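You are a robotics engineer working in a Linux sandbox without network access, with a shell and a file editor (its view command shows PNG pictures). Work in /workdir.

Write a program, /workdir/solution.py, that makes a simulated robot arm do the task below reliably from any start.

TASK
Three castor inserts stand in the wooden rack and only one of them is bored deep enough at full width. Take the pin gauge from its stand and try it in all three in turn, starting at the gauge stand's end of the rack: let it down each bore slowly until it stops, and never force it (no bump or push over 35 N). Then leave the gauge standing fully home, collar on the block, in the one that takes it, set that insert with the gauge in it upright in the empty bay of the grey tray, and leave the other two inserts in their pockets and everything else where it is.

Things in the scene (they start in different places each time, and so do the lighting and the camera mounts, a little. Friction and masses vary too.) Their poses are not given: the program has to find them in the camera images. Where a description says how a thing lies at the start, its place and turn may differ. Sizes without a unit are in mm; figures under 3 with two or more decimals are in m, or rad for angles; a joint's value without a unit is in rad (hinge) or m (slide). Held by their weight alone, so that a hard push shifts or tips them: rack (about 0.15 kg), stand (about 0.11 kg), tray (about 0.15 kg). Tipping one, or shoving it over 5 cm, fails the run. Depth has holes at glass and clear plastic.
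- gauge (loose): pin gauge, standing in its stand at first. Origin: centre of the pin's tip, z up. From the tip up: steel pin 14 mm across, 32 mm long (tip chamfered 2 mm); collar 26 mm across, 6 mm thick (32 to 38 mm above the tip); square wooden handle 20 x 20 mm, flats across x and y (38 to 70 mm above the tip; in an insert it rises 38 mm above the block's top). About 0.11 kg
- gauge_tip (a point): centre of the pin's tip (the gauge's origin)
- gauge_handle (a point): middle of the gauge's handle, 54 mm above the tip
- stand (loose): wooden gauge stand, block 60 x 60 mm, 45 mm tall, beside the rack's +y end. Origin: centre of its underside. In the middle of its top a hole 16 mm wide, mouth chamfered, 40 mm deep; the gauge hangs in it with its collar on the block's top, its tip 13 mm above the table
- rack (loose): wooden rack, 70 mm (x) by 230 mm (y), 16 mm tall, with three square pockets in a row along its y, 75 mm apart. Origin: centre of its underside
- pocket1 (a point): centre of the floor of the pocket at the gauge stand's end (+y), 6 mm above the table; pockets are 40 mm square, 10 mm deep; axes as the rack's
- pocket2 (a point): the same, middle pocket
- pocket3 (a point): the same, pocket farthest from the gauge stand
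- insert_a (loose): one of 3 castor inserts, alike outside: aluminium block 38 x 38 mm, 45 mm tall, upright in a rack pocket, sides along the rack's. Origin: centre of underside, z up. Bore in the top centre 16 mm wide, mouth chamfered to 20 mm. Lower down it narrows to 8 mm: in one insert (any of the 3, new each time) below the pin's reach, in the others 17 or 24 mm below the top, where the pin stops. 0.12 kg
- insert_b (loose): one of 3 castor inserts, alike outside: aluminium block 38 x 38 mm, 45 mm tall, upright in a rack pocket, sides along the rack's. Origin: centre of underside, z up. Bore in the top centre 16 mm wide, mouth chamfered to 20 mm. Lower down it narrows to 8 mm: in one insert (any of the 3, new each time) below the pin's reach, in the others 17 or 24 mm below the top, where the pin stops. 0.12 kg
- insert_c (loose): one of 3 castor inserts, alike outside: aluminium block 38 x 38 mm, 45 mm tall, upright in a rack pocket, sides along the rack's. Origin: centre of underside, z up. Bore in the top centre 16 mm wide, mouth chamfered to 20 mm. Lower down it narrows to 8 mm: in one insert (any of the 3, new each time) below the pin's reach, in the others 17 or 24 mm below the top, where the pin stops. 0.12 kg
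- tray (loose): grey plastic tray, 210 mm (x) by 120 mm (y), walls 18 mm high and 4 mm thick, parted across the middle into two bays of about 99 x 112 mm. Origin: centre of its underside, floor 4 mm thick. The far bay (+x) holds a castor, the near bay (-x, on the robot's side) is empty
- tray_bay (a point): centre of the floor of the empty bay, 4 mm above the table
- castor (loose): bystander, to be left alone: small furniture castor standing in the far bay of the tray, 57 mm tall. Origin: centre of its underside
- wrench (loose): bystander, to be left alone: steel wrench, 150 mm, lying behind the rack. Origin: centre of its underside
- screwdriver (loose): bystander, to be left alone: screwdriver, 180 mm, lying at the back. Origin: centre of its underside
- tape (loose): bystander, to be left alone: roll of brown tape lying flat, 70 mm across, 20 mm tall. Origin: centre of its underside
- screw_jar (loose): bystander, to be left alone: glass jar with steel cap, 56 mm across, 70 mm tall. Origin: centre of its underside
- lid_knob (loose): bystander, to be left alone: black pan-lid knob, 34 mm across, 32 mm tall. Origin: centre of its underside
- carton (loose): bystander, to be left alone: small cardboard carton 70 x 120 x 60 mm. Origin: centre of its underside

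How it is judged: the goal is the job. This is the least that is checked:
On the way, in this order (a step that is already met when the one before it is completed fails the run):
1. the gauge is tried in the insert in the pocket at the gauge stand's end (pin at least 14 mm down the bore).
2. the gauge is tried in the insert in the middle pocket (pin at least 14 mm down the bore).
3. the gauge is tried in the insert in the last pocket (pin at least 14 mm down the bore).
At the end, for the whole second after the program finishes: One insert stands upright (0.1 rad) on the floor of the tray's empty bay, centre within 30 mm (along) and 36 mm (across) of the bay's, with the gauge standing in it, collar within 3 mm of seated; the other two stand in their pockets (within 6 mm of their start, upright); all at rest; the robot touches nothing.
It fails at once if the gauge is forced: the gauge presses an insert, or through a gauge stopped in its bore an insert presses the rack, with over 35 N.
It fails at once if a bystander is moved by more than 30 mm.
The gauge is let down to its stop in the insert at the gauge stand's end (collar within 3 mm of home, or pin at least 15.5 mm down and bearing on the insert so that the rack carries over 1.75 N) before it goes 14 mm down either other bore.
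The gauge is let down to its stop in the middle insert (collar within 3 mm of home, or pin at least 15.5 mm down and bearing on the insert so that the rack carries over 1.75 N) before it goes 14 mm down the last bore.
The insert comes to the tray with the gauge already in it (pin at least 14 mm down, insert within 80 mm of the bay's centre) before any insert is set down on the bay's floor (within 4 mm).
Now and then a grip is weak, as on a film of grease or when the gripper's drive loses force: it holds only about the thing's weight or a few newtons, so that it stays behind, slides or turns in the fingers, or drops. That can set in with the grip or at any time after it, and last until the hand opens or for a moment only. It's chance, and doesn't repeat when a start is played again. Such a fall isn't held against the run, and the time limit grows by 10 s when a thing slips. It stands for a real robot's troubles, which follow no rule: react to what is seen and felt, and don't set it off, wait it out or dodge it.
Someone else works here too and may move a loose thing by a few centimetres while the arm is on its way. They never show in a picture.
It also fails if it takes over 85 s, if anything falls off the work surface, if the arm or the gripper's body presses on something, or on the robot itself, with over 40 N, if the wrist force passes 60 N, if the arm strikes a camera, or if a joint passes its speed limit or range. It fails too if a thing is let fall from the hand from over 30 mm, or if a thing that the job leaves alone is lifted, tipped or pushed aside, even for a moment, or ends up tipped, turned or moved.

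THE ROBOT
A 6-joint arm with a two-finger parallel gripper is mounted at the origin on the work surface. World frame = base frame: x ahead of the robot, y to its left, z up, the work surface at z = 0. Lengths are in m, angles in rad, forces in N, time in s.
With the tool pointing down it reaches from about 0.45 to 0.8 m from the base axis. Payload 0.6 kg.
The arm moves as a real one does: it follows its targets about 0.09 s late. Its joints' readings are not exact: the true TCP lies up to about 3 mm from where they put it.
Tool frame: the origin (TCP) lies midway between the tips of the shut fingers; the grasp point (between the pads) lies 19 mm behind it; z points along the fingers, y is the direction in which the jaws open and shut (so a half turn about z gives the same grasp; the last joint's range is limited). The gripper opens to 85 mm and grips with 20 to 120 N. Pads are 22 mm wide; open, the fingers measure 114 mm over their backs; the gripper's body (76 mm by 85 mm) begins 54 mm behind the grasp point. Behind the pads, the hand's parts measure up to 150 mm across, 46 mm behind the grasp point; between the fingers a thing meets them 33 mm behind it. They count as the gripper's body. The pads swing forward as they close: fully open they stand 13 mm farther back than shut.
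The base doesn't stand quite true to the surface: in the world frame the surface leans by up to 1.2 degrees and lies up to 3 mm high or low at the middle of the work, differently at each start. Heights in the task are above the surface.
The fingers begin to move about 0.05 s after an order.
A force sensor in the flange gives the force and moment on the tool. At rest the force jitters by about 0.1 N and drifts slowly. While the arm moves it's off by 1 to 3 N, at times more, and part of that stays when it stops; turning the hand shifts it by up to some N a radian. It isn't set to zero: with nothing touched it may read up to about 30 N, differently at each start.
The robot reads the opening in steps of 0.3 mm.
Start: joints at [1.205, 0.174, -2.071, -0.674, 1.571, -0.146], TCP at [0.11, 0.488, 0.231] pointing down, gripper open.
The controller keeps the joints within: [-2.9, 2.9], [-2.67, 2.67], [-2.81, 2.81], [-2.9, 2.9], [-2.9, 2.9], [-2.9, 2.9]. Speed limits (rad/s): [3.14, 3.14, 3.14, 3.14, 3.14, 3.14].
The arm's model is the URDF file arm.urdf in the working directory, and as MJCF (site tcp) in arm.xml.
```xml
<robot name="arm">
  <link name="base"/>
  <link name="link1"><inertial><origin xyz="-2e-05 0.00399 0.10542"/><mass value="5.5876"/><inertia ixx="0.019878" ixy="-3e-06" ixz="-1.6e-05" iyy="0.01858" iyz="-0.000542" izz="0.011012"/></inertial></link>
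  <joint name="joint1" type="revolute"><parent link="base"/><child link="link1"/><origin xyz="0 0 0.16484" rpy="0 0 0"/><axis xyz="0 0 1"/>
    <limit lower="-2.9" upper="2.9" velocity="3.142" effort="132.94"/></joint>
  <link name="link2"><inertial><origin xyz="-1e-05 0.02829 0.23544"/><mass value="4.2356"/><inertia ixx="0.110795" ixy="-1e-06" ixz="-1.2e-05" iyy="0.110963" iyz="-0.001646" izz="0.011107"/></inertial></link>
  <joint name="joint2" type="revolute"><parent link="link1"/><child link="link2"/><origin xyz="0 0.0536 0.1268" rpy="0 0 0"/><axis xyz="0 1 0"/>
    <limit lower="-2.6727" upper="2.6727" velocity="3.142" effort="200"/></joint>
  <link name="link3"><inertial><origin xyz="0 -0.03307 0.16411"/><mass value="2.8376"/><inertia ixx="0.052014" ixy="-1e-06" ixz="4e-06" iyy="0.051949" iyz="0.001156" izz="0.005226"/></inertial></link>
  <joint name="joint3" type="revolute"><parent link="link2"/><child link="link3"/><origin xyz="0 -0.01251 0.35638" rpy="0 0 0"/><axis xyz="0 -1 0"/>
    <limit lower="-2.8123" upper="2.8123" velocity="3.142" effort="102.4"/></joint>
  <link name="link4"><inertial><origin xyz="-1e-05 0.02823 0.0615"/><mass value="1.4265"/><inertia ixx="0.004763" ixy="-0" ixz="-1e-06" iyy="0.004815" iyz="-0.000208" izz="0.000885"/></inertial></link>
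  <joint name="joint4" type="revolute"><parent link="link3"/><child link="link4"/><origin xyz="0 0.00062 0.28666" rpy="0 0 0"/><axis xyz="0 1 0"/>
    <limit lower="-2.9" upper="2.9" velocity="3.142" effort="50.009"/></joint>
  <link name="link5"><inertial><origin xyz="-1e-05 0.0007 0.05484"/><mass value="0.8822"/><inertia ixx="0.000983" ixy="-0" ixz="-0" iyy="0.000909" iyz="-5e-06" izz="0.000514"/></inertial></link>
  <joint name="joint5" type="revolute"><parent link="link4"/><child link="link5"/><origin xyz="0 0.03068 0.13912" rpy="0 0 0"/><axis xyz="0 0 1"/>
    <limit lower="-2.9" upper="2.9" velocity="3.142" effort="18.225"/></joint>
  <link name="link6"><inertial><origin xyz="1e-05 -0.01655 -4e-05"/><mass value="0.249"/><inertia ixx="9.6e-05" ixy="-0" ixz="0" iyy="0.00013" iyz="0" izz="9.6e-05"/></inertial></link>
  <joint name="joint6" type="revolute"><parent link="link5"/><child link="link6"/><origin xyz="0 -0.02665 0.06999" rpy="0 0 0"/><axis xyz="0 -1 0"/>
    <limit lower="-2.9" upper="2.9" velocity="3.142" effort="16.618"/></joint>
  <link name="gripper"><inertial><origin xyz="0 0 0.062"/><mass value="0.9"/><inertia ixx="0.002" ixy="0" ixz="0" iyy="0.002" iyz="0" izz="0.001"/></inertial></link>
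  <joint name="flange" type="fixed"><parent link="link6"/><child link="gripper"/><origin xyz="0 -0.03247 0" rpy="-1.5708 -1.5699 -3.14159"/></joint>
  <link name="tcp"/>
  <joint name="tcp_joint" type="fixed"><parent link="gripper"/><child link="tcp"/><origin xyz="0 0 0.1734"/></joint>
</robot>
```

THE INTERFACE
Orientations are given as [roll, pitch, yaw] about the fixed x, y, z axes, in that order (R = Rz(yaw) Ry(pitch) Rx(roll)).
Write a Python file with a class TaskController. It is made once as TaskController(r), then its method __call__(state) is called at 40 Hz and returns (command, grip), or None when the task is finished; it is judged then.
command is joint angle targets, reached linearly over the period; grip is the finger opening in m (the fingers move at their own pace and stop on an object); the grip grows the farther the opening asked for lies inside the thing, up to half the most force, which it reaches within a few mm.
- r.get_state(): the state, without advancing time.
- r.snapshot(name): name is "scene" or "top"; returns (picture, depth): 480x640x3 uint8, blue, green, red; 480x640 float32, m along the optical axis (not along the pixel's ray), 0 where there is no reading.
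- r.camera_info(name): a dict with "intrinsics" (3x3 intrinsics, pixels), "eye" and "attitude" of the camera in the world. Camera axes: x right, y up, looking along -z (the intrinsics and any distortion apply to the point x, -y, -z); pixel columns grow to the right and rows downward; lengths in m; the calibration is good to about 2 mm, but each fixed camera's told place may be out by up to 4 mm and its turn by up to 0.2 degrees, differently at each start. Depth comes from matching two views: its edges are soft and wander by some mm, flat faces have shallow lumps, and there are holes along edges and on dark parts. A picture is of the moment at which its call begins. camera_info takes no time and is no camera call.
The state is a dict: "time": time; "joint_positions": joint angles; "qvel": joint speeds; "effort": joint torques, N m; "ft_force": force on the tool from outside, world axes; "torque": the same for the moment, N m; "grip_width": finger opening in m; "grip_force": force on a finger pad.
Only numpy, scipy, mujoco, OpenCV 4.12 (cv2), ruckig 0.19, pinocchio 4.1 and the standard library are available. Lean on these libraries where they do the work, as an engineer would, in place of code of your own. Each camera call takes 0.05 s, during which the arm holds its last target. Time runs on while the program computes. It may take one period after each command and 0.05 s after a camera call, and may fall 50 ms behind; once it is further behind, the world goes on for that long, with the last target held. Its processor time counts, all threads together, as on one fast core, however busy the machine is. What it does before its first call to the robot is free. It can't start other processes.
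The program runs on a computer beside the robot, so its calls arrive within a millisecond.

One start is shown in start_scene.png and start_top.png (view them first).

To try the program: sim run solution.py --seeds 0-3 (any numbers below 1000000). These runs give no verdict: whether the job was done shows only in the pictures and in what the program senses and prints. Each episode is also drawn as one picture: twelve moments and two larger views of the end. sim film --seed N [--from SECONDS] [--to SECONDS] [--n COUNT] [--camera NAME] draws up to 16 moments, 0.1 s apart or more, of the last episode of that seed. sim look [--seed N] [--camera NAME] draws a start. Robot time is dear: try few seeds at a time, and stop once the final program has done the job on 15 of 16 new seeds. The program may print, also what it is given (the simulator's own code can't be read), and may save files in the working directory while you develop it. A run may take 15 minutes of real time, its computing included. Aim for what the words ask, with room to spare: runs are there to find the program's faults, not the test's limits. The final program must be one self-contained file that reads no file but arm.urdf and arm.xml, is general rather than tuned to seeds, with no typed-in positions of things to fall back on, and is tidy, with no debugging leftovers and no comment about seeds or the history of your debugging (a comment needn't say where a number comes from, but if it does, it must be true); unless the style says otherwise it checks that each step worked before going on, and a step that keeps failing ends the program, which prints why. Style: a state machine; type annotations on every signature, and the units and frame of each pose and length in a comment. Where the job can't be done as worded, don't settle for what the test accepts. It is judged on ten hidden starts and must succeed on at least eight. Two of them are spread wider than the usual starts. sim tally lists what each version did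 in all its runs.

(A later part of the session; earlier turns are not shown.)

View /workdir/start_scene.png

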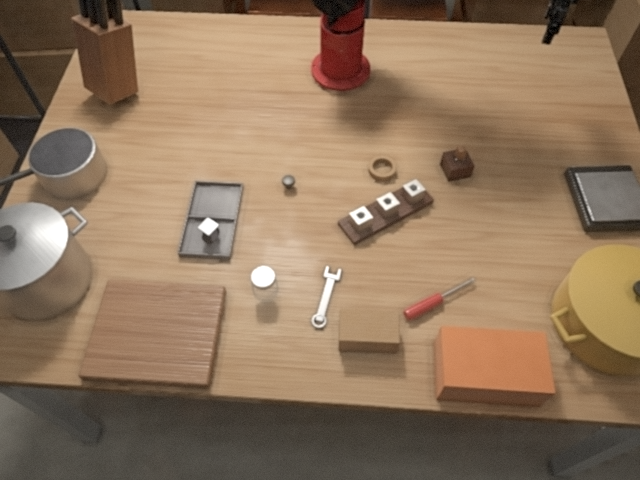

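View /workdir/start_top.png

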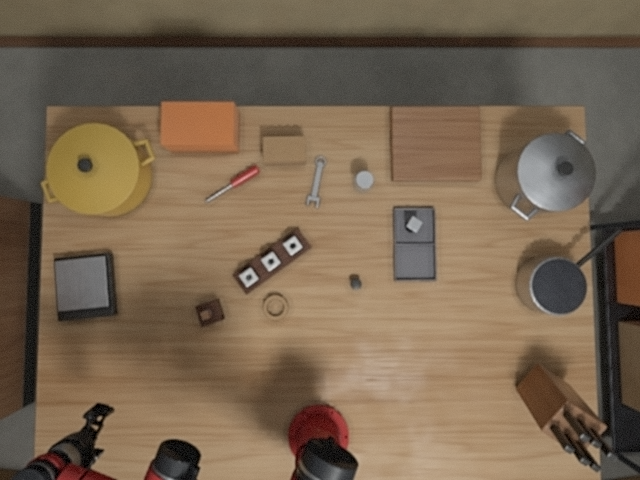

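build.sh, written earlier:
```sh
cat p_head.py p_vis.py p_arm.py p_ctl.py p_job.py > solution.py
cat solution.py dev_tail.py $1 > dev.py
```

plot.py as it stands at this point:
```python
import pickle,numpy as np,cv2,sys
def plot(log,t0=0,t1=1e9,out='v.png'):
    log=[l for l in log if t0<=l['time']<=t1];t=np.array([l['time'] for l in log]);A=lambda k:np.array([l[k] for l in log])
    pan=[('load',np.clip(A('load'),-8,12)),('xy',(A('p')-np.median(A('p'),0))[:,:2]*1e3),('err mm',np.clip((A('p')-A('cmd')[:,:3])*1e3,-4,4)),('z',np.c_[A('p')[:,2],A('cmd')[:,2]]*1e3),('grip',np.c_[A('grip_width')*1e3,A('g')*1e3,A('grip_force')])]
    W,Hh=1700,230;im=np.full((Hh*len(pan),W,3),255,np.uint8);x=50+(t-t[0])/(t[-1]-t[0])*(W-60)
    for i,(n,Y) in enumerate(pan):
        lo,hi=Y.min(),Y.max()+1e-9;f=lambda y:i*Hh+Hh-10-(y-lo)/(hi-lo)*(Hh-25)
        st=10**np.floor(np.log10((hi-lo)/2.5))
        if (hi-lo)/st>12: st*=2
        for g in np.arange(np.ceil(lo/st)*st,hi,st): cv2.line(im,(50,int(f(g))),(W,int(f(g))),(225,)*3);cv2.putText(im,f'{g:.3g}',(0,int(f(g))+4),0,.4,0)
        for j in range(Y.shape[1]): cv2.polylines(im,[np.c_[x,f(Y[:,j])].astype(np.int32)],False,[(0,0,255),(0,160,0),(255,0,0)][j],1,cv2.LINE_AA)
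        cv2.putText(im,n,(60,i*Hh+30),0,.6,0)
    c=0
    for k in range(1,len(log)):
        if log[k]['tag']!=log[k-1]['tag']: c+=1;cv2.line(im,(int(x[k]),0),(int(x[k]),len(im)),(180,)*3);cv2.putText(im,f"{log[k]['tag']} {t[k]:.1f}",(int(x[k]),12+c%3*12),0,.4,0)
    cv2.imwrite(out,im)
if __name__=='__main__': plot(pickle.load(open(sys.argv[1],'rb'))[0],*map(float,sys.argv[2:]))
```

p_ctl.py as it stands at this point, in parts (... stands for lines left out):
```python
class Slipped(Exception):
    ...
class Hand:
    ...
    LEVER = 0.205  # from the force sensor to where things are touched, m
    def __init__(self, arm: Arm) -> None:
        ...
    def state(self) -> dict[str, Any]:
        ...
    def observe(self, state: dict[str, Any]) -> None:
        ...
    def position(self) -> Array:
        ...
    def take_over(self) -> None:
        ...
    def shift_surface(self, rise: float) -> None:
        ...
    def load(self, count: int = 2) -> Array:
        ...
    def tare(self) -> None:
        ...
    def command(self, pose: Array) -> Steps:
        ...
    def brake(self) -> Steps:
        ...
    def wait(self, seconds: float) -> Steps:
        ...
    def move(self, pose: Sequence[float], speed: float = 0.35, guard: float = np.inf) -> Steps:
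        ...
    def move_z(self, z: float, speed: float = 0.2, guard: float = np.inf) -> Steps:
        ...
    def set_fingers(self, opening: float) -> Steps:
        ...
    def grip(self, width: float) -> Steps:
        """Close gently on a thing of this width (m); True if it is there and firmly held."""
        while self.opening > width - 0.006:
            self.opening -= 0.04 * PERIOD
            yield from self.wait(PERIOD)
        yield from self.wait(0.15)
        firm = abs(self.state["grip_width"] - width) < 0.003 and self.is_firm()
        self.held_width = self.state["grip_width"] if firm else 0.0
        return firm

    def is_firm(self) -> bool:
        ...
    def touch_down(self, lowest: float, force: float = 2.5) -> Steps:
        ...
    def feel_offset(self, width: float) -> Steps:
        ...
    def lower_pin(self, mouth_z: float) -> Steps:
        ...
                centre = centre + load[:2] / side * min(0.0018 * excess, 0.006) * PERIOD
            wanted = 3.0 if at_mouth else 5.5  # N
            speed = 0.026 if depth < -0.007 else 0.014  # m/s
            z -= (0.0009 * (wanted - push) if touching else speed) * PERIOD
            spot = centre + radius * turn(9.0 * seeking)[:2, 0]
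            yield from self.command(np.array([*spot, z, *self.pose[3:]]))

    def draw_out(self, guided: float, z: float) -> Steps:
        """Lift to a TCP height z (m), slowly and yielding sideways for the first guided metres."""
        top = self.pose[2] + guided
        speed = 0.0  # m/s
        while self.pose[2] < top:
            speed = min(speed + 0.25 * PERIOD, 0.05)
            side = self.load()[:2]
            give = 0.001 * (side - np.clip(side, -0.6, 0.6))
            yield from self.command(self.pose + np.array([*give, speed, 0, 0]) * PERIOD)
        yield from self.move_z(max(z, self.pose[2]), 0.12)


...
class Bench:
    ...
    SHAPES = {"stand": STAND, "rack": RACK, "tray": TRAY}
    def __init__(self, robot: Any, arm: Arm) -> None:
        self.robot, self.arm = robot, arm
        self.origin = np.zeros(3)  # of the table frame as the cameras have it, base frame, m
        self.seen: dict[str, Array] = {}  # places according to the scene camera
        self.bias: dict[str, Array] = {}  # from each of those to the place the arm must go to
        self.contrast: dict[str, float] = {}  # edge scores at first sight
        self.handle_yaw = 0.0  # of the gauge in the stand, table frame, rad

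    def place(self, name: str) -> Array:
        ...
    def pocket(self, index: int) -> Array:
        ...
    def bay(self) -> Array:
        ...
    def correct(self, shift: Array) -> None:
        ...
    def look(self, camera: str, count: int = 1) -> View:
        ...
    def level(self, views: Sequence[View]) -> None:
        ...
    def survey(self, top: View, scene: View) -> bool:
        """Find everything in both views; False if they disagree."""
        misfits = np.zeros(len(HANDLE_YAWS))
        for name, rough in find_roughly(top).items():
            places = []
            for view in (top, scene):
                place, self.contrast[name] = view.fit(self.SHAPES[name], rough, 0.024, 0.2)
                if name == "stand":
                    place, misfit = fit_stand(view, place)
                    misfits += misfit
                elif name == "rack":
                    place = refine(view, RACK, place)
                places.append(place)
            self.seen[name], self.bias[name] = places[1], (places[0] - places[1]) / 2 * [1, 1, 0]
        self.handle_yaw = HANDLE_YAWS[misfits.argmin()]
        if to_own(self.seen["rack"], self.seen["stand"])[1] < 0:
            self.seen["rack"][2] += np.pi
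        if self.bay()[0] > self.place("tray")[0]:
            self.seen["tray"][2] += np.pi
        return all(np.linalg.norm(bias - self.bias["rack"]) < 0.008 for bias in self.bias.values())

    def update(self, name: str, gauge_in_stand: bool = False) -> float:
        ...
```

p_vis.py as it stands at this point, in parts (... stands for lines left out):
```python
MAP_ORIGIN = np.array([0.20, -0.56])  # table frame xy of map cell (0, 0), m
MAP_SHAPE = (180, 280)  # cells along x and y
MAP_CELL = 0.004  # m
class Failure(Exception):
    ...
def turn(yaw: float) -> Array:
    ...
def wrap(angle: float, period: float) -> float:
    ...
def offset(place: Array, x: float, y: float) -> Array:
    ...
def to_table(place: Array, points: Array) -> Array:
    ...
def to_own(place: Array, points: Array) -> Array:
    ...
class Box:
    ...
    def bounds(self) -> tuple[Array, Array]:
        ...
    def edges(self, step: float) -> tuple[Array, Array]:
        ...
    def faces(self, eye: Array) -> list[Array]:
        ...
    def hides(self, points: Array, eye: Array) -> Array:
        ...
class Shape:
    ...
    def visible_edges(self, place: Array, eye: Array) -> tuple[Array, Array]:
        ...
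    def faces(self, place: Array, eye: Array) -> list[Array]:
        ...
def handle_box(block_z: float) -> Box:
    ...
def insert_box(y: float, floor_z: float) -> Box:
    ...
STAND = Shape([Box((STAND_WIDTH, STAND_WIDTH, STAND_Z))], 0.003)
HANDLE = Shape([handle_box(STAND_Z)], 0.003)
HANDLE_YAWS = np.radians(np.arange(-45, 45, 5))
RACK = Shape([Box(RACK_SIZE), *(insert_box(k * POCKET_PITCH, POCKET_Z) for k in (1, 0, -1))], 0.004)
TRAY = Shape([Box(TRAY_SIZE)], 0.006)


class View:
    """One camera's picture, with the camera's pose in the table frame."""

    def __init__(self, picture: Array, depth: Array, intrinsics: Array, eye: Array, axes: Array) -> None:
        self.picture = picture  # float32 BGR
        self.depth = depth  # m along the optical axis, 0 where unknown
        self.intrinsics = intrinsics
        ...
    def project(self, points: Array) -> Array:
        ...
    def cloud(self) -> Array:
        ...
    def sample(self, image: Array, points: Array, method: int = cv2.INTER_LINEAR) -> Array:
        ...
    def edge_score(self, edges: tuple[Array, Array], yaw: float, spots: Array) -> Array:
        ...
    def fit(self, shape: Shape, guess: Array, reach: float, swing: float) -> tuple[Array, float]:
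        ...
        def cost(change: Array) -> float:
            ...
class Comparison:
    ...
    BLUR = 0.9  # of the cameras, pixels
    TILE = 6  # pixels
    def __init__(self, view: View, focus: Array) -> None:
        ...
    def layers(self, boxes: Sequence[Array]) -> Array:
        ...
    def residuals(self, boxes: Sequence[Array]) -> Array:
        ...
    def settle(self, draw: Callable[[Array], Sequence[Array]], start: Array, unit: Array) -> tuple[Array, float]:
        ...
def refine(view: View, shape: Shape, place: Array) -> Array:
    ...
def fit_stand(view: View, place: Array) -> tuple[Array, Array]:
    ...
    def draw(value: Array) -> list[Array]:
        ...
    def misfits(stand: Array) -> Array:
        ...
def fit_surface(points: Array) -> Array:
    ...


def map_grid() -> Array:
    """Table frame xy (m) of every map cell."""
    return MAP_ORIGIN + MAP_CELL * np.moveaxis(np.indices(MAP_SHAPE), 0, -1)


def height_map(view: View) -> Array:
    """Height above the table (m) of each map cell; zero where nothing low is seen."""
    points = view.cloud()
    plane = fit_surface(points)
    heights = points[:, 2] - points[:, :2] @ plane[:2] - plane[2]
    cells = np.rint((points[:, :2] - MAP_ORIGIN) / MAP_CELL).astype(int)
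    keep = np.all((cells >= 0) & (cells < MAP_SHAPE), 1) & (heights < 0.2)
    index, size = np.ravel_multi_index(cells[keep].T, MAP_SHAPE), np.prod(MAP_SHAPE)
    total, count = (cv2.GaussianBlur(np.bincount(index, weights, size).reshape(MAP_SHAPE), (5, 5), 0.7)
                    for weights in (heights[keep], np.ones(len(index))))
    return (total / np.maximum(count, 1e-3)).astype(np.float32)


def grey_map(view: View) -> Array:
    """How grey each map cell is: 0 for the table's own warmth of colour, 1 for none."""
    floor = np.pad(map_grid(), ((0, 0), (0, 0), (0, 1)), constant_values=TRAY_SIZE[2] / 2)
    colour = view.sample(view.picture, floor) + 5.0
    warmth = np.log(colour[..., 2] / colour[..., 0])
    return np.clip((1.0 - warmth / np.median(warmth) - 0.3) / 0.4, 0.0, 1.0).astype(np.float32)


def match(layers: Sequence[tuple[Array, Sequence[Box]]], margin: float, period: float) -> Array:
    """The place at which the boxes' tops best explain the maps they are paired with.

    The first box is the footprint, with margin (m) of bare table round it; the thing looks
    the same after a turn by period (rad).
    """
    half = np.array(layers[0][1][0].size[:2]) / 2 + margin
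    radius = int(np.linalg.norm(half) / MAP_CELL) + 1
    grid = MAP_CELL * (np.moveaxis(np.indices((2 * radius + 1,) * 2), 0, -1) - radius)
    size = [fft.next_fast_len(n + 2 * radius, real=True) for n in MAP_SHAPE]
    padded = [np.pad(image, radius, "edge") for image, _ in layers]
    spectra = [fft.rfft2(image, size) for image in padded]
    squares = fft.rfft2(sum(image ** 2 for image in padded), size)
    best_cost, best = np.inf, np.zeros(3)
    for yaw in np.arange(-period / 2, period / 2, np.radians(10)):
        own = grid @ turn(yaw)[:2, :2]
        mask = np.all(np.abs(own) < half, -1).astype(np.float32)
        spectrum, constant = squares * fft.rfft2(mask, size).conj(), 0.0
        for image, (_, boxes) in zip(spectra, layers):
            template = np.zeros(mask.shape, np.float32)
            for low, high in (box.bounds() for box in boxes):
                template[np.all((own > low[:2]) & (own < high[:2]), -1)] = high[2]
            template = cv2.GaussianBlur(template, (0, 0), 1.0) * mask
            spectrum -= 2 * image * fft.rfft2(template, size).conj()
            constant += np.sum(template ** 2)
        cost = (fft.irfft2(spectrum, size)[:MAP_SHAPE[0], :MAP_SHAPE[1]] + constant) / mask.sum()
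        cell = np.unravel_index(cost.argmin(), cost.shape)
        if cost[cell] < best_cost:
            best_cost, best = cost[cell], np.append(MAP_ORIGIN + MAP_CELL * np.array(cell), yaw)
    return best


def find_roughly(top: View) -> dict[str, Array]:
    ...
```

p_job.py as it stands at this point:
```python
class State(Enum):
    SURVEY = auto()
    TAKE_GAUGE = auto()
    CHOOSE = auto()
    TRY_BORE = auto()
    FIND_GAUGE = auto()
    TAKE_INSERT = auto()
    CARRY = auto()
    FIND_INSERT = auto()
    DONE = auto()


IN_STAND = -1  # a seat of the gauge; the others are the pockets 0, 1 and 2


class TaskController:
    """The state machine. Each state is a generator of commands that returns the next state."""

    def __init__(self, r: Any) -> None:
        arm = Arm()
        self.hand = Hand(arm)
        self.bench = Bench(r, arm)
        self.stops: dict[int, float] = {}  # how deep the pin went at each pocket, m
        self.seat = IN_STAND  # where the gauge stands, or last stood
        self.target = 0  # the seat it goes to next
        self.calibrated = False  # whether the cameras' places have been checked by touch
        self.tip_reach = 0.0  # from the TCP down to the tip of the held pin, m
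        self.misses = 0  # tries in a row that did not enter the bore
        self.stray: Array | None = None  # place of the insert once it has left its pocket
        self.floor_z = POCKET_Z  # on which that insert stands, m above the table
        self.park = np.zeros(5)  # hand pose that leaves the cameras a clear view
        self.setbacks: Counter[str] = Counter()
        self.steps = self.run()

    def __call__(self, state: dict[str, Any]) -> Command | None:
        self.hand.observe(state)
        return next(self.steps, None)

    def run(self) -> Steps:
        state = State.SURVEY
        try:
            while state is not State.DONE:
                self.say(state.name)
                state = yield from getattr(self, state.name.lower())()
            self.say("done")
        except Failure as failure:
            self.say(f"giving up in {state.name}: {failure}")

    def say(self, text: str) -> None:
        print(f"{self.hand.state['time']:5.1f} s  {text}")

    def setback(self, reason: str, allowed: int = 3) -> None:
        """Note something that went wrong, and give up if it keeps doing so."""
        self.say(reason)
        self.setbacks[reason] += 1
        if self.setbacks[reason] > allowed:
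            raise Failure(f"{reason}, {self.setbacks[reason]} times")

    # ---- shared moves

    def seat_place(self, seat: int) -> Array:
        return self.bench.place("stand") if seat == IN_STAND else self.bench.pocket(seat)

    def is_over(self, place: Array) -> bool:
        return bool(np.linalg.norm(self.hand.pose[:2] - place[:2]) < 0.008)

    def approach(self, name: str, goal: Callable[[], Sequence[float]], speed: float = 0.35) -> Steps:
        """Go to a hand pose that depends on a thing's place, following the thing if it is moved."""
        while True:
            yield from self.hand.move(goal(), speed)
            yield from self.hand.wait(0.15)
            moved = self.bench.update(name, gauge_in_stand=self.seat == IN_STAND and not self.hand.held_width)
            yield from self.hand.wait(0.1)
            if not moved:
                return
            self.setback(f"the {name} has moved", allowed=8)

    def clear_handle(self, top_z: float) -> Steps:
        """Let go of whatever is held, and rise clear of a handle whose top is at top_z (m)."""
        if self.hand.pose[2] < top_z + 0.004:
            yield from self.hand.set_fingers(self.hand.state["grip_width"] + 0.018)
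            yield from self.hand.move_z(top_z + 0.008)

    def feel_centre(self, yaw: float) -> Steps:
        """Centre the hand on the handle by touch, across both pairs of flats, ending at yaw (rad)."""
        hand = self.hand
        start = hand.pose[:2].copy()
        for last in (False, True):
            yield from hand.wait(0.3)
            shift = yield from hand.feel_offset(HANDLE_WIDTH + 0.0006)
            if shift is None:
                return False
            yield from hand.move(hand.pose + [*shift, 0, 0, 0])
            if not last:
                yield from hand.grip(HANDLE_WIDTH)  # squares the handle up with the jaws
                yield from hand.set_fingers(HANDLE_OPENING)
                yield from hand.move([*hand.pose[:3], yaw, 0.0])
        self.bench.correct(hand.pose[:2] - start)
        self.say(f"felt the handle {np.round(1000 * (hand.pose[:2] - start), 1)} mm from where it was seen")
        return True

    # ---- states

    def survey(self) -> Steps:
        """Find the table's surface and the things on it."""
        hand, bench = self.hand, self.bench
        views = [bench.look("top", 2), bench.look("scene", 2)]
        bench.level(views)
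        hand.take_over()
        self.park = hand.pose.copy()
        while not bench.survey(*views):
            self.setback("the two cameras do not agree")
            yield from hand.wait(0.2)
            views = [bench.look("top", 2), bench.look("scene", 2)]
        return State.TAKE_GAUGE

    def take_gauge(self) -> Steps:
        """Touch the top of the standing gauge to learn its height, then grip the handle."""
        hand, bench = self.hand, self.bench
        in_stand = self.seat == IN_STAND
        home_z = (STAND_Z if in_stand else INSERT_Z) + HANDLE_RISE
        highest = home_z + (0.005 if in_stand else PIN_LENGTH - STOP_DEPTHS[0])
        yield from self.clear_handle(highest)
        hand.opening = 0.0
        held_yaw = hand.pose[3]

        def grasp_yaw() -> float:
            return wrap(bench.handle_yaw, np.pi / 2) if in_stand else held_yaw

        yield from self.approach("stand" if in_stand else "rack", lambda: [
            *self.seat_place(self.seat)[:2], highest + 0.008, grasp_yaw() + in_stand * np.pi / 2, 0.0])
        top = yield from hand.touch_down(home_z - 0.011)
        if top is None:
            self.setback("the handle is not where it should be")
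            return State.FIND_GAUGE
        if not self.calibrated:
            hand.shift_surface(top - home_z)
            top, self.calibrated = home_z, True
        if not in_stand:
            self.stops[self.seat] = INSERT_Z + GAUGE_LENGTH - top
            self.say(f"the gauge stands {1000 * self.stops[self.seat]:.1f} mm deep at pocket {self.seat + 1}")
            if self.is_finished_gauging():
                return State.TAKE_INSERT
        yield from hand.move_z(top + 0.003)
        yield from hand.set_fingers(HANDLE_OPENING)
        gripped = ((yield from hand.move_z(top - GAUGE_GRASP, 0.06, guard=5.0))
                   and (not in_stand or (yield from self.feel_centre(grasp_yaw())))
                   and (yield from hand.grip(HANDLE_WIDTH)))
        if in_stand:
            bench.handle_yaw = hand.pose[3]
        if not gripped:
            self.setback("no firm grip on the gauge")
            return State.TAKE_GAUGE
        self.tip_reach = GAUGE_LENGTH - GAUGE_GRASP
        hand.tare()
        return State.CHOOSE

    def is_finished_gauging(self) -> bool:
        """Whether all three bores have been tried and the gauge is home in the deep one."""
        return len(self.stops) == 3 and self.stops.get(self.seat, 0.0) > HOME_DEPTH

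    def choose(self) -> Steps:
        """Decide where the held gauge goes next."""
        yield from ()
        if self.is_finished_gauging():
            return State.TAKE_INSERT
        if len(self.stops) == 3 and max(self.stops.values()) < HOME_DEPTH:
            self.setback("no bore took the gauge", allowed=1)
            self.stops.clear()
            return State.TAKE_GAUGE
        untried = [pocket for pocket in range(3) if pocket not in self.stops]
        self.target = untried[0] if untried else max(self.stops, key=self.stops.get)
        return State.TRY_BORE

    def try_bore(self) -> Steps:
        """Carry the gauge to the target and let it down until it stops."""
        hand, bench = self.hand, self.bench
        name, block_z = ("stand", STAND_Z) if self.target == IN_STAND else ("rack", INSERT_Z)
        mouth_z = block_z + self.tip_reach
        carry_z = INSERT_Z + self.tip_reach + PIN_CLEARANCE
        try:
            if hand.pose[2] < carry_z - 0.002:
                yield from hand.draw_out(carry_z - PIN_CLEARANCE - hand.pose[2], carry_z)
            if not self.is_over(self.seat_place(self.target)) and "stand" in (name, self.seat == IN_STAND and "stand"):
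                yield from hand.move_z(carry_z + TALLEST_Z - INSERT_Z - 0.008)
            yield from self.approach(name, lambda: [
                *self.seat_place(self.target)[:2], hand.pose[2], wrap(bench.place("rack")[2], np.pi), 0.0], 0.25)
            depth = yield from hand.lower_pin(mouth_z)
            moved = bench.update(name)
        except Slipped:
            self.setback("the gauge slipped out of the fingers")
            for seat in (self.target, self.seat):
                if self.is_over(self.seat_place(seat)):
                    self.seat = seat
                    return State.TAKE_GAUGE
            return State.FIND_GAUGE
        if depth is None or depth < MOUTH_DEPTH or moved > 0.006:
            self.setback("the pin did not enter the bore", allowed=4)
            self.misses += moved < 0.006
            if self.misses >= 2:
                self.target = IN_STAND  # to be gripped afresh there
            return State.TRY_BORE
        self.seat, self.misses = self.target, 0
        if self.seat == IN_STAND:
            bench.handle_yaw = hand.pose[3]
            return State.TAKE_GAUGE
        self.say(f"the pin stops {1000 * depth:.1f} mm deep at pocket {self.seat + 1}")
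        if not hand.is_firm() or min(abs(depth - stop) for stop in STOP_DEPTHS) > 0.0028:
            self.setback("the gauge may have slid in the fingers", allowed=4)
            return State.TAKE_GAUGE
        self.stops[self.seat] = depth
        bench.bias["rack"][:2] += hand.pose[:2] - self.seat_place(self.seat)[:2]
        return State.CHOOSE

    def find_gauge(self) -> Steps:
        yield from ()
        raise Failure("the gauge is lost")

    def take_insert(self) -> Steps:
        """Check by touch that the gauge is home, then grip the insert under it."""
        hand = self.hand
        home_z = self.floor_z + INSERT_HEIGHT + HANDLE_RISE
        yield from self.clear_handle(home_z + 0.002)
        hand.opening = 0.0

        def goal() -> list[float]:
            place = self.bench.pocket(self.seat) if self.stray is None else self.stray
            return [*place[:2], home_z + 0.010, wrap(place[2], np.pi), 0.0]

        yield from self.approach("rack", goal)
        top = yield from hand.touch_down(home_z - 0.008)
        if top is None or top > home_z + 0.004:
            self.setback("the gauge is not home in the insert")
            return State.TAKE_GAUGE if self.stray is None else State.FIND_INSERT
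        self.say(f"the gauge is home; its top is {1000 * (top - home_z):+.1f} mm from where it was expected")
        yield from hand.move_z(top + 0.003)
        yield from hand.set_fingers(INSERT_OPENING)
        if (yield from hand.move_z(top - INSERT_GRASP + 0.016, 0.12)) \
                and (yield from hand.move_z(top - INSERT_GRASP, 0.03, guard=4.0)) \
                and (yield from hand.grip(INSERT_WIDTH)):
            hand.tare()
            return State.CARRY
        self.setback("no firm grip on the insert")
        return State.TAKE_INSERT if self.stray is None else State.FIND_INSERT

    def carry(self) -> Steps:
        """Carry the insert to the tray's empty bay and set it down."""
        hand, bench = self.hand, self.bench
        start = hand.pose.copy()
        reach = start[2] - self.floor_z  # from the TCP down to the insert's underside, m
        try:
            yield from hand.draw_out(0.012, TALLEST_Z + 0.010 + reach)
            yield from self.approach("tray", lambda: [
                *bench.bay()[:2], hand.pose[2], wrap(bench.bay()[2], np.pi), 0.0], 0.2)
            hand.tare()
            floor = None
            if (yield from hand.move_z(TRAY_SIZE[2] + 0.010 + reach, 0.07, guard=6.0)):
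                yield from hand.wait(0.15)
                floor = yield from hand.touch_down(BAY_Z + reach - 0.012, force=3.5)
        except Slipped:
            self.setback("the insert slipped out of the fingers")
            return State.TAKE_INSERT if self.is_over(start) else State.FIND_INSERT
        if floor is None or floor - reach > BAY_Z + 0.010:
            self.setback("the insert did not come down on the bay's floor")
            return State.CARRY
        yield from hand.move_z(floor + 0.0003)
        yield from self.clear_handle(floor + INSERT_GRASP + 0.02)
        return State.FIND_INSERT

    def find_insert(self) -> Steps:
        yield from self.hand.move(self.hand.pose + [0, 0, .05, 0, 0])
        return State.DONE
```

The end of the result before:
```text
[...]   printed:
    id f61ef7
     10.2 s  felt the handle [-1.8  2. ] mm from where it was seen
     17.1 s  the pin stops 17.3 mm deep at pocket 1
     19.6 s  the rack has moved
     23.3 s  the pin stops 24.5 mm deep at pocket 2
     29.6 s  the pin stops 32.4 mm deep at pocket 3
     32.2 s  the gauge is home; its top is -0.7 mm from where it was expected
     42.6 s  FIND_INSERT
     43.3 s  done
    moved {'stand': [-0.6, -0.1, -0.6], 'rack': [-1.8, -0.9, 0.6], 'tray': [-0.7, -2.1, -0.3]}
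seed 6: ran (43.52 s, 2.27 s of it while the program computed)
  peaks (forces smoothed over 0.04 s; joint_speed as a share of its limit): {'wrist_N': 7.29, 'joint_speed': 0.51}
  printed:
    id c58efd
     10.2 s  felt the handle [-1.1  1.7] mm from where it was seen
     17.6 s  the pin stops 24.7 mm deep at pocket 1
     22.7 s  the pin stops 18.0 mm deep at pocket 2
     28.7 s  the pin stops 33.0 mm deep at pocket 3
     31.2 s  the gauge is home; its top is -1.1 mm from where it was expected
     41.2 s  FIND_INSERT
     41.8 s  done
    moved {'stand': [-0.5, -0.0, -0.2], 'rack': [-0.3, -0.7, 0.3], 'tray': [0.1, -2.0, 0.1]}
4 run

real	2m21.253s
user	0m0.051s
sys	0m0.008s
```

```bash
cd /workdir; sed -i "s/('xy',(A('p')-np.median(A('p'),0))\[:,:2\]\*1e3)/('xy',np.clip((np.c_[A('p')[:,:2],A('cmd')[:,0]]-np.median(A('p'),0)[[0,1,0]])*1e3,-6,6))/" plot.py; python plot.py data/run_911965.pkl 19.5 25; cp v.png v2.png;  python plot.py data/run_911965.pkl 2.5 12.5
```

View /workdir/v2.png

View /workdir/v.png

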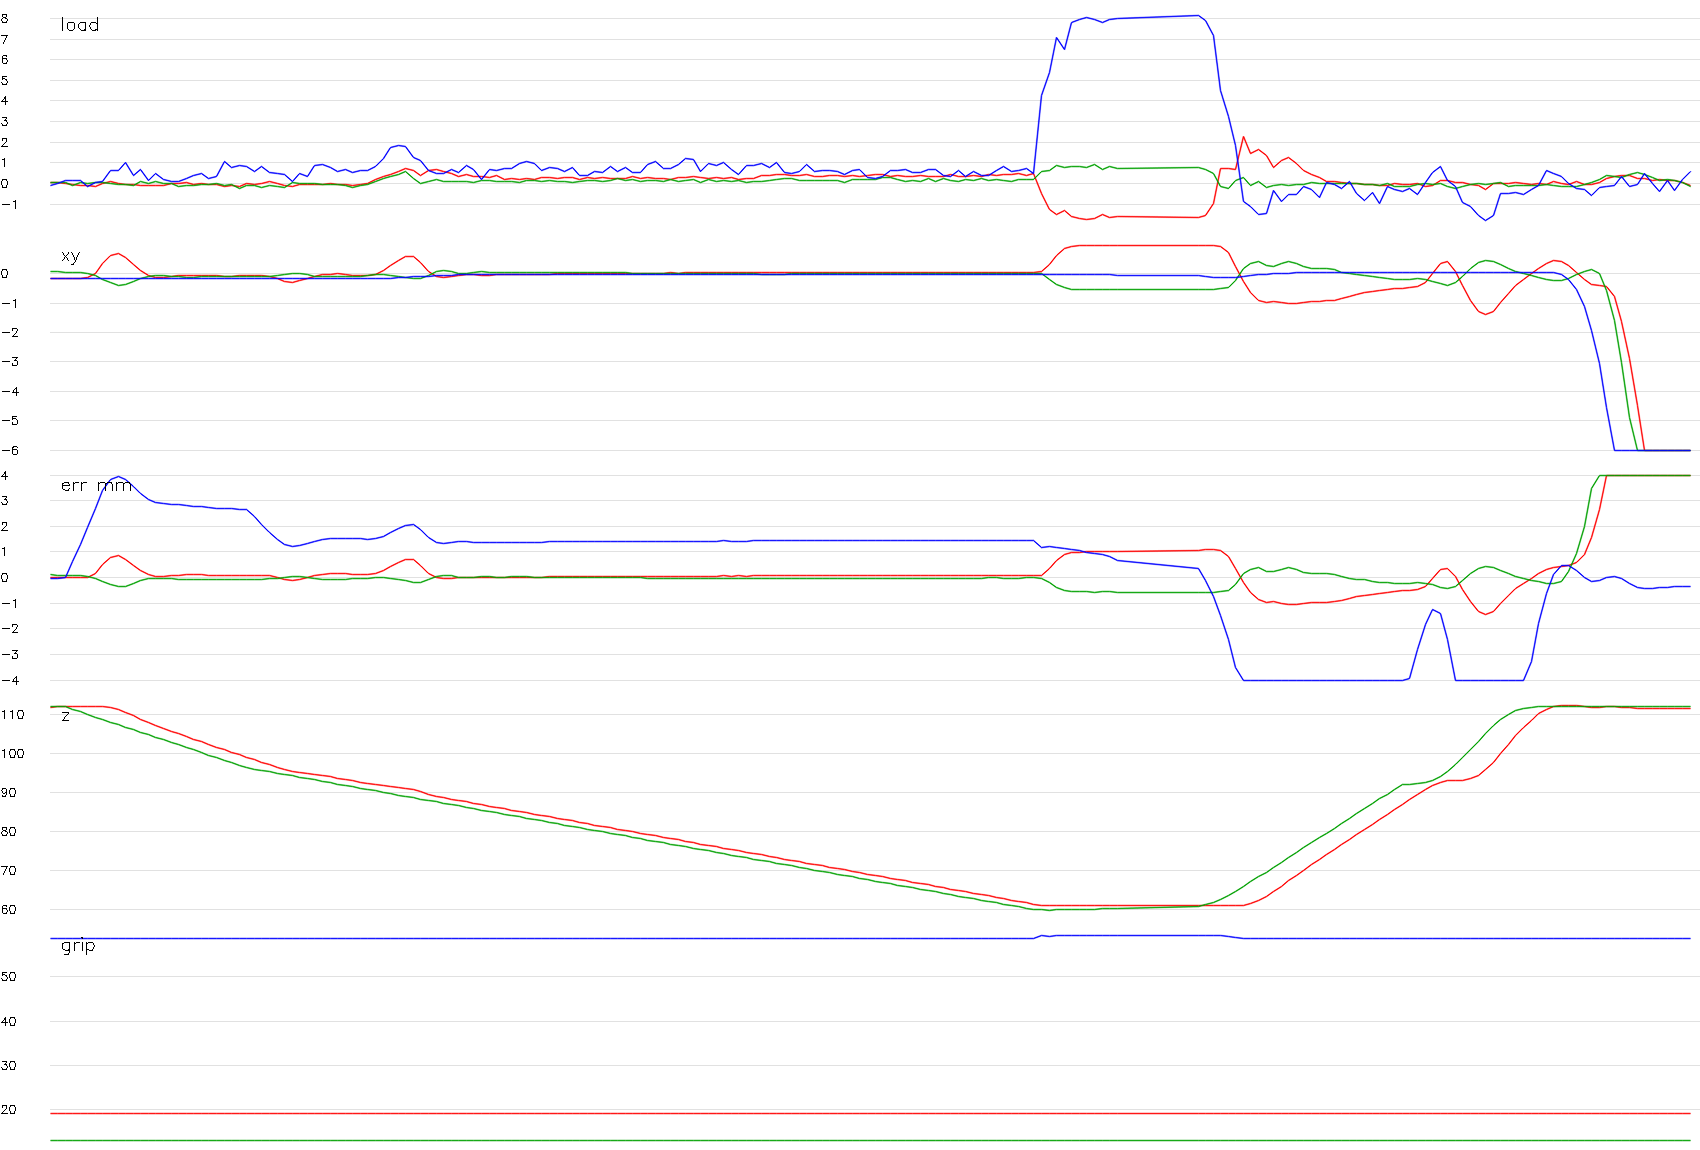

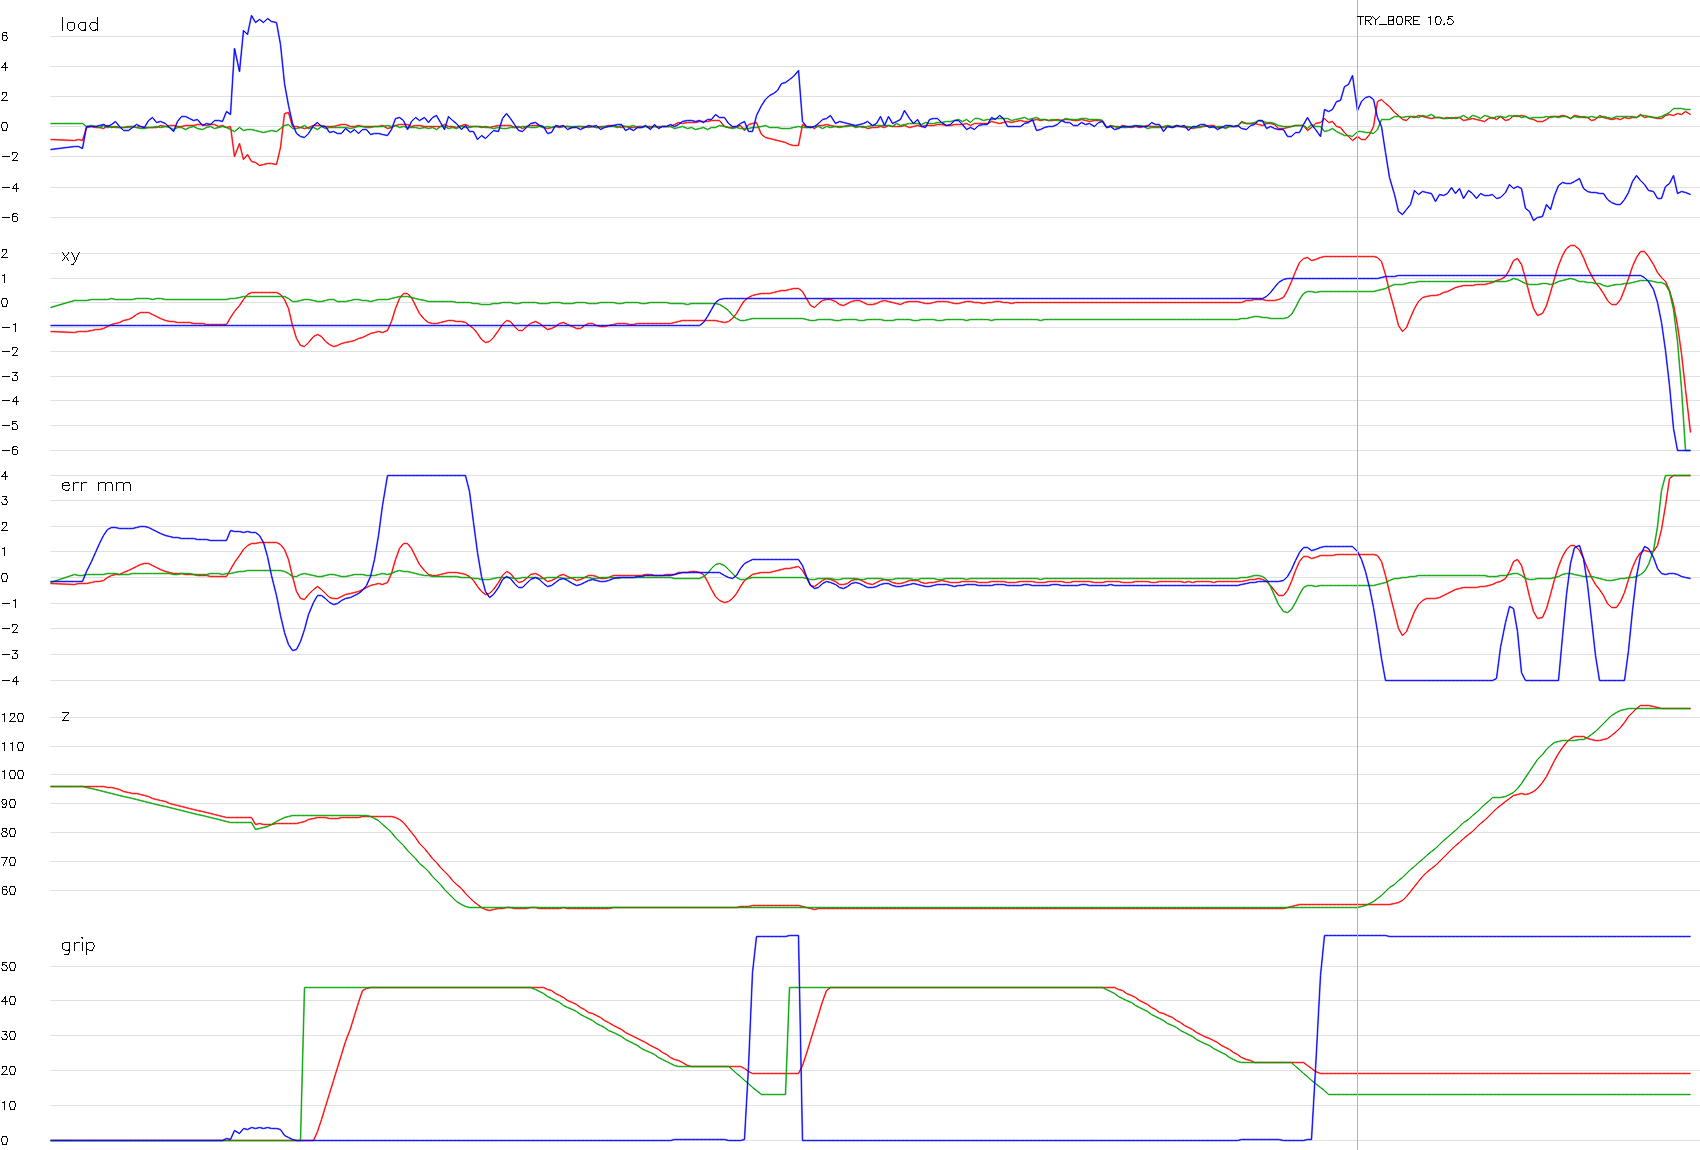

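```bash
cd /workdir; python - <<'E'
s=open('p_ctl.py').read()
a=s.index('    def draw_out');b=s.index('\n\n# ------',a)
s=s[:a]+'''    def draw_out(self, z: float) -> Steps:
        """Lift to a TCP height z (m), yielding sideways.

        The start is slow because the joints' friction turns over then and throws the hand aside.
        """
        start = self.pose[2]
        while self.pose[2] < z:
            risen, left = self.pose[2] - start, z - self.pose[2]
            speed = min(0.007 + 3.0 * max(risen - 0.001, 0.0), 0.09, 0.01 + np.sqrt(0.8 * left))  # m/s
            side = self.load()[:2]
            give = 0.0018 * (side - np.clip(side, -0.4, 0.4))  # m/s
            yield from self.command(self.pose + np.array([*give, speed, 0, 0]) * PERIOD)
'''+s[b:]
s=s.replace('''        while self.opening > width - 0.006:''','''        if self.state["grip_force"] == 0:
            self.tare()
        while self.opening > width - 0.006:''')
open('p_ctl.py','w').write(s)

s=open('p_vis.py').read()
s=s.replace("(heights < 0.2)","(heights < 0.125)")
s=s.replace('def match(layers: Sequence[tuple[Array, Sequence[Box]]], margin: float, period: float) -> Array:','def match(layers: Sequence[tuple[Array, Sequence[Box]]], margin: float, period: float,\n          allowed: Array | bool = True) -> Array:')
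s=s.replace("the same after a turn by period (rad).","the same after a turn by period (rad), and its centre is in one of the allowed cells.")
s=s.replace("        cell = np.unravel_index(cost.argmin()","        cost = np.where(allowed, cost, np.inf)\n        cell = np.unravel_index(cost.argmin()")
s=s.replace('''def height_map''','''def cells_near(place: Array, radius: float) -> Array:
    """Which map cells lie within radius (m) of a place."""
    return np.linalg.norm(map_grid() - place[:2], axis=-1) < radius


def height_map''')
s=s.replace('''def grey_map''','''def handle_stands(heights: Array, place: Array) -> bool:
    """Whether a height map shows the handle of a standing gauge at a place, over a block's height."""
    return bool(heights[cells_near(place, 0.016)].max() > INSERT_Z + 0.014)


def grey_map''')
s=s.replace('''class View:''','''def loaded_insert(floor_z: float) -> Shape:
    """An insert with the gauge home in it, standing at floor_z (m above the table)."""
    return Shape([insert_box(0.0, floor_z), handle_box(floor_z + INSERT_HEIGHT)], 0.003)


class View:''')
open('p_vis.py','w').write(s)

s=open('p_job.py').read()
s=s.replace('''        self.tip_reach = GAUGE_LENGTH - GAUGE_GRASP
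        hand.tare()
''','''        self.tip_reach = GAUGE_LENGTH - GAUGE_GRASP
''').replace('''            hand.tare()
            return State.CARRY''','''            return State.CARRY''')
a=s.index("        carry_z = INSERT_Z + self.tip_reach");b=s.index("            yield from self.approach(name, lambda")
s=s[:a]+'''        crosses_table = IN_STAND in (self.seat, self.target) and not self.is_over(self.seat_place(self.target))
        carry_z = self.tip_reach + (TALLEST_Z + 0.008 if crosses_table else INSERT_Z + PIN_CLEARANCE)
        try:
            yield from hand.draw_out(carry_z)
'''+s[b:]
s=s.replace("hand.draw_out(0.012, TALLEST_Z","hand.draw_out(TALLEST_Z")
s=s.replace("    FIND_INSERT = auto()\n","    INSPECT = auto()\n    FIND_INSERT = auto()\n")
s=s.replace('''    def feel_centre''','''    def look_from_afar(self) -> Steps:
        """Take the hand out of the cameras' way, and return the top and the scene view."""
        yield from self.clear_handle(INSERT_Z + GAUGE_LENGTH)
        yield from self.hand.move_z(0.15, 0.3)
        yield from self.hand.move(self.park, 0.5)
        yield from self.hand.wait(0.15)
        for name in self.bench.seen:
            self.bench.update(name)
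        return self.bench.look("top", 3), self.bench.look("scene", 3)

    def feel_centre''')
s=s.replace('''        yield from ()
        raise Failure("the gauge is lost")''','''        top, scene = yield from self.look_from_afar()
        raise Failure("the gauge is lost")''')
a=s.index("        yield from self.clear_handle(floor + INSERT_GRASP + 0.02)")
s=s[:a]+'''        yield from hand.set_fingers(INSERT_OPENING)
        return State.INSPECT

    def inspect(self) -> Steps:
        """Draw back and look whether the insert and the gauge stand where they were set down."""
        yield from self.hand.move_z(self.hand.pose[2] + 0.012, 0.05)
        yield from self.hand.move_z(0.17, 0.25)
        if handle_stands(height_map(self.bench.look("scene", 2)), self.hand.pose - self.bench.bias["tray"][[0, 1, 2, 2, 2]]):
            return State.DONE
        self.setback("the gauge is not seen standing in the bay")
        return State.FIND_INSERT

    def find_insert(self) -> Steps:
        """Look for the insert round where the hand lost it."""
        bench = self.bench
        nearby = cells_near(self.hand.pose, 0.12)
        top, scene = yield from self.look_from_afar()
        heights = height_map(top)
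        rough = match([(heights, loaded_insert(BAY_Z).boxes)], 0.008, np.pi / 2, nearby)
        if not handle_stands(heights, rough):
            raise Failure("the insert is not standing with the gauge in it")
        felt = rough + bench.bias["rack"] - 2 * bench.half_gap
        on_tray, on_rack = (np.all(np.abs(to_own(bench.place(name), felt)[:2]) < np.array(size[:2]) / 2)
                            for name, size in (("tray", TRAY_SIZE), ("rack", RACK_SIZE)))
        self.floor_z = BAY_Z if on_tray else RACK_SIZE[2] if on_rack else 0.0
        shape = loaded_insert(self.floor_z)
        seen = refine(scene, shape, scene.fit(shape, felt - bench.bias["rack"], 0.012, np.pi / 4)[0])
        self.stray = seen + bench.bias["rack"]
        if np.linalg.norm((self.stray - bench.pocket(self.seat))[:2]) < 0.010:
            self.stray, self.floor_z = None, POCKET_Z
        elif np.all(np.abs(to_own(bench.bay(), self.stray)[:2]) < 0.018):
            return State.DONE
        return State.TAKE_INSERT
'''
s=s.replace('self.hand.pose - self.bench.bias["tray"][[0, 1, 2, 2, 2]]','self.hand.pose[:3] - self.bench.bias["tray"]')
s=s.replace('''        if top is None or top > home_z + 0.004:
''','''        if top is None or (self.stray is None and top > home_z + 0.004):
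''').replace('''        yield from hand.move_z(top + 0.003)
        yield from hand.set_fingers(INSERT_OPENING)''','''        self.floor_z += top - home_z
        yield from hand.move_z(top + 0.003)
        yield from hand.set_fingers(INSERT_OPENING)''')
s=s.replace("        self.floor_z += top - home_z\n","")
s=s.replace("reach = start[2] - self.floor_z  #","reach = INSERT_HEIGHT + HANDLE_RISE - INSERT_GRASP  #")
open('p_job.py','w').write(s)
s=open('p_ctl.py').read()
s=s.replace('''        self.handle_yaw = HANDLE_YAWS[''','''        self.half_gap = self.bias["rack"].copy()
        self.handle_yaw = HANDLE_YAWS[''').replace('''        self.contrast: dict''','''        self.half_gap = np.zeros(3)  # half way from the scene camera's places to the top camera's
        self.contrast: dict''')
open('p_ctl.py','w').write(s)
E
cat > inj_drop.py <<'E'
def inject(s,st,c):
    h=s.hand
    if s.tag=='TRY_BORE' and s.target==0 and not hasattr(s,'t0'):
        a,b=s.bench.place('stand')[:2],s.bench.pocket(0)[:2]
        if np.linalg.norm(h.pose[:2]-a)>0.45*np.linalg.norm(b-a): s.t0=st['time'];print('INJECT',s.t0)
    if hasattr(s,'t0') and st['time']<s.t0+.15: return c[0],.024
    return c
E
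sed -i 's/felt = rough + bench.bias\["rack"\] - 2/felt = rough + bench.bias["rack"] - 2/' p_job.py
sh build.sh inj_drop.py; sim run dev.py --seeds 7-10 | grep -v drawn
```

```text
seed 7: ran (18.42 s, 2.02 s of it while the program computed)
  peaks (forces smoothed over 0.04 s; joint_speed as a share of its limit): {'wrist_N': 6.56, 'joint_speed': 0.51}
  printed:
    id 353e0f
     10.6 s  felt the handle [1.3 0.6] mm from where it was seen
    INJECT 12.875
     13.3 s  the gauge slipped out of the fingers
     13.3 s  FIND_GAUGE
     15.9 s  giving up in FIND_GAUGE: the gauge is lost
    moved {'stand': [-1.0, 0.0, 0.3], 'rack': [0.1, -0.2, 0.0], 'tray': [-1.2, -1.4, -0.2]}
seed 8: ran (19.44 s, 2.52 s of it while the program computed)
  peaks (forces smoothed over 0.04 s; joint_speed as a share of its limit): {'wrist_N': 6.93, 'joint_speed': 0.53}
  printed:
    id b7d326
     11.2 s  felt the handle [-5.6  2. ] mm from where it was seen
    INJECT 13.5083
     13.9 s  the gauge slipped out of the fingers
     13.9 s  FIND_GAUGE
     16.7 s  giving up in FIND_GAUGE: the gauge is lost
    moved {'stand': [0.1, 0.0, 0.5], 'rack': [0.0, -0.6, -0.1], 'tray': [-0.3, -0.1, -0.1]}
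seed 9: ran (19.19 s, 2.09 s of it while the program computed)
  peaks (forces smoothed over 0.04 s; joint_speed as a share of its limit): {'wrist_N': 7.58, 'joint_speed': 0.51}
  printed:
    id 4c0b80
     11.0 s  felt the handle [-5.1  0.1] mm from where it was seen
    INJECT 13.4333
     13.9 s  the gauge slipped out of the fingers
     13.9 s  FIND_GAUGE
     16.6 s  giving up in FIND_GAUGE: the gauge is lost
    moved {'stand': [0.6, 1.0, -0.2], 'rack': [0.0, 0.1, -0.0], 'tray': [-0.1, -0.0, 0.6]}
seed 10: ran (19.01 s, 2.18 s of it while the program computed)
  peaks (forces smoothed over 0.04 s; joint_speed as a share of its limit): {'wrist_N': 7.0, 'joint_speed': 0.51}
  printed:
    id a29b1a
     11.0 s  felt the handle [-2.8 -0.6] mm from where it was seen
    INJECT 13.3167
     13.8 s  the gauge slipped out of the fingers
     13.8 s  FIND_GAUGE
     16.5 s  giving up in FIND_GAUGE: the gauge is lost
    moved {'stand': [-0.3, 0.8, 0.2], 'rack': [-0.0, 0.0, -0.0], 'tray': [-0.0, -0.8, -0.1]}
4 run
```

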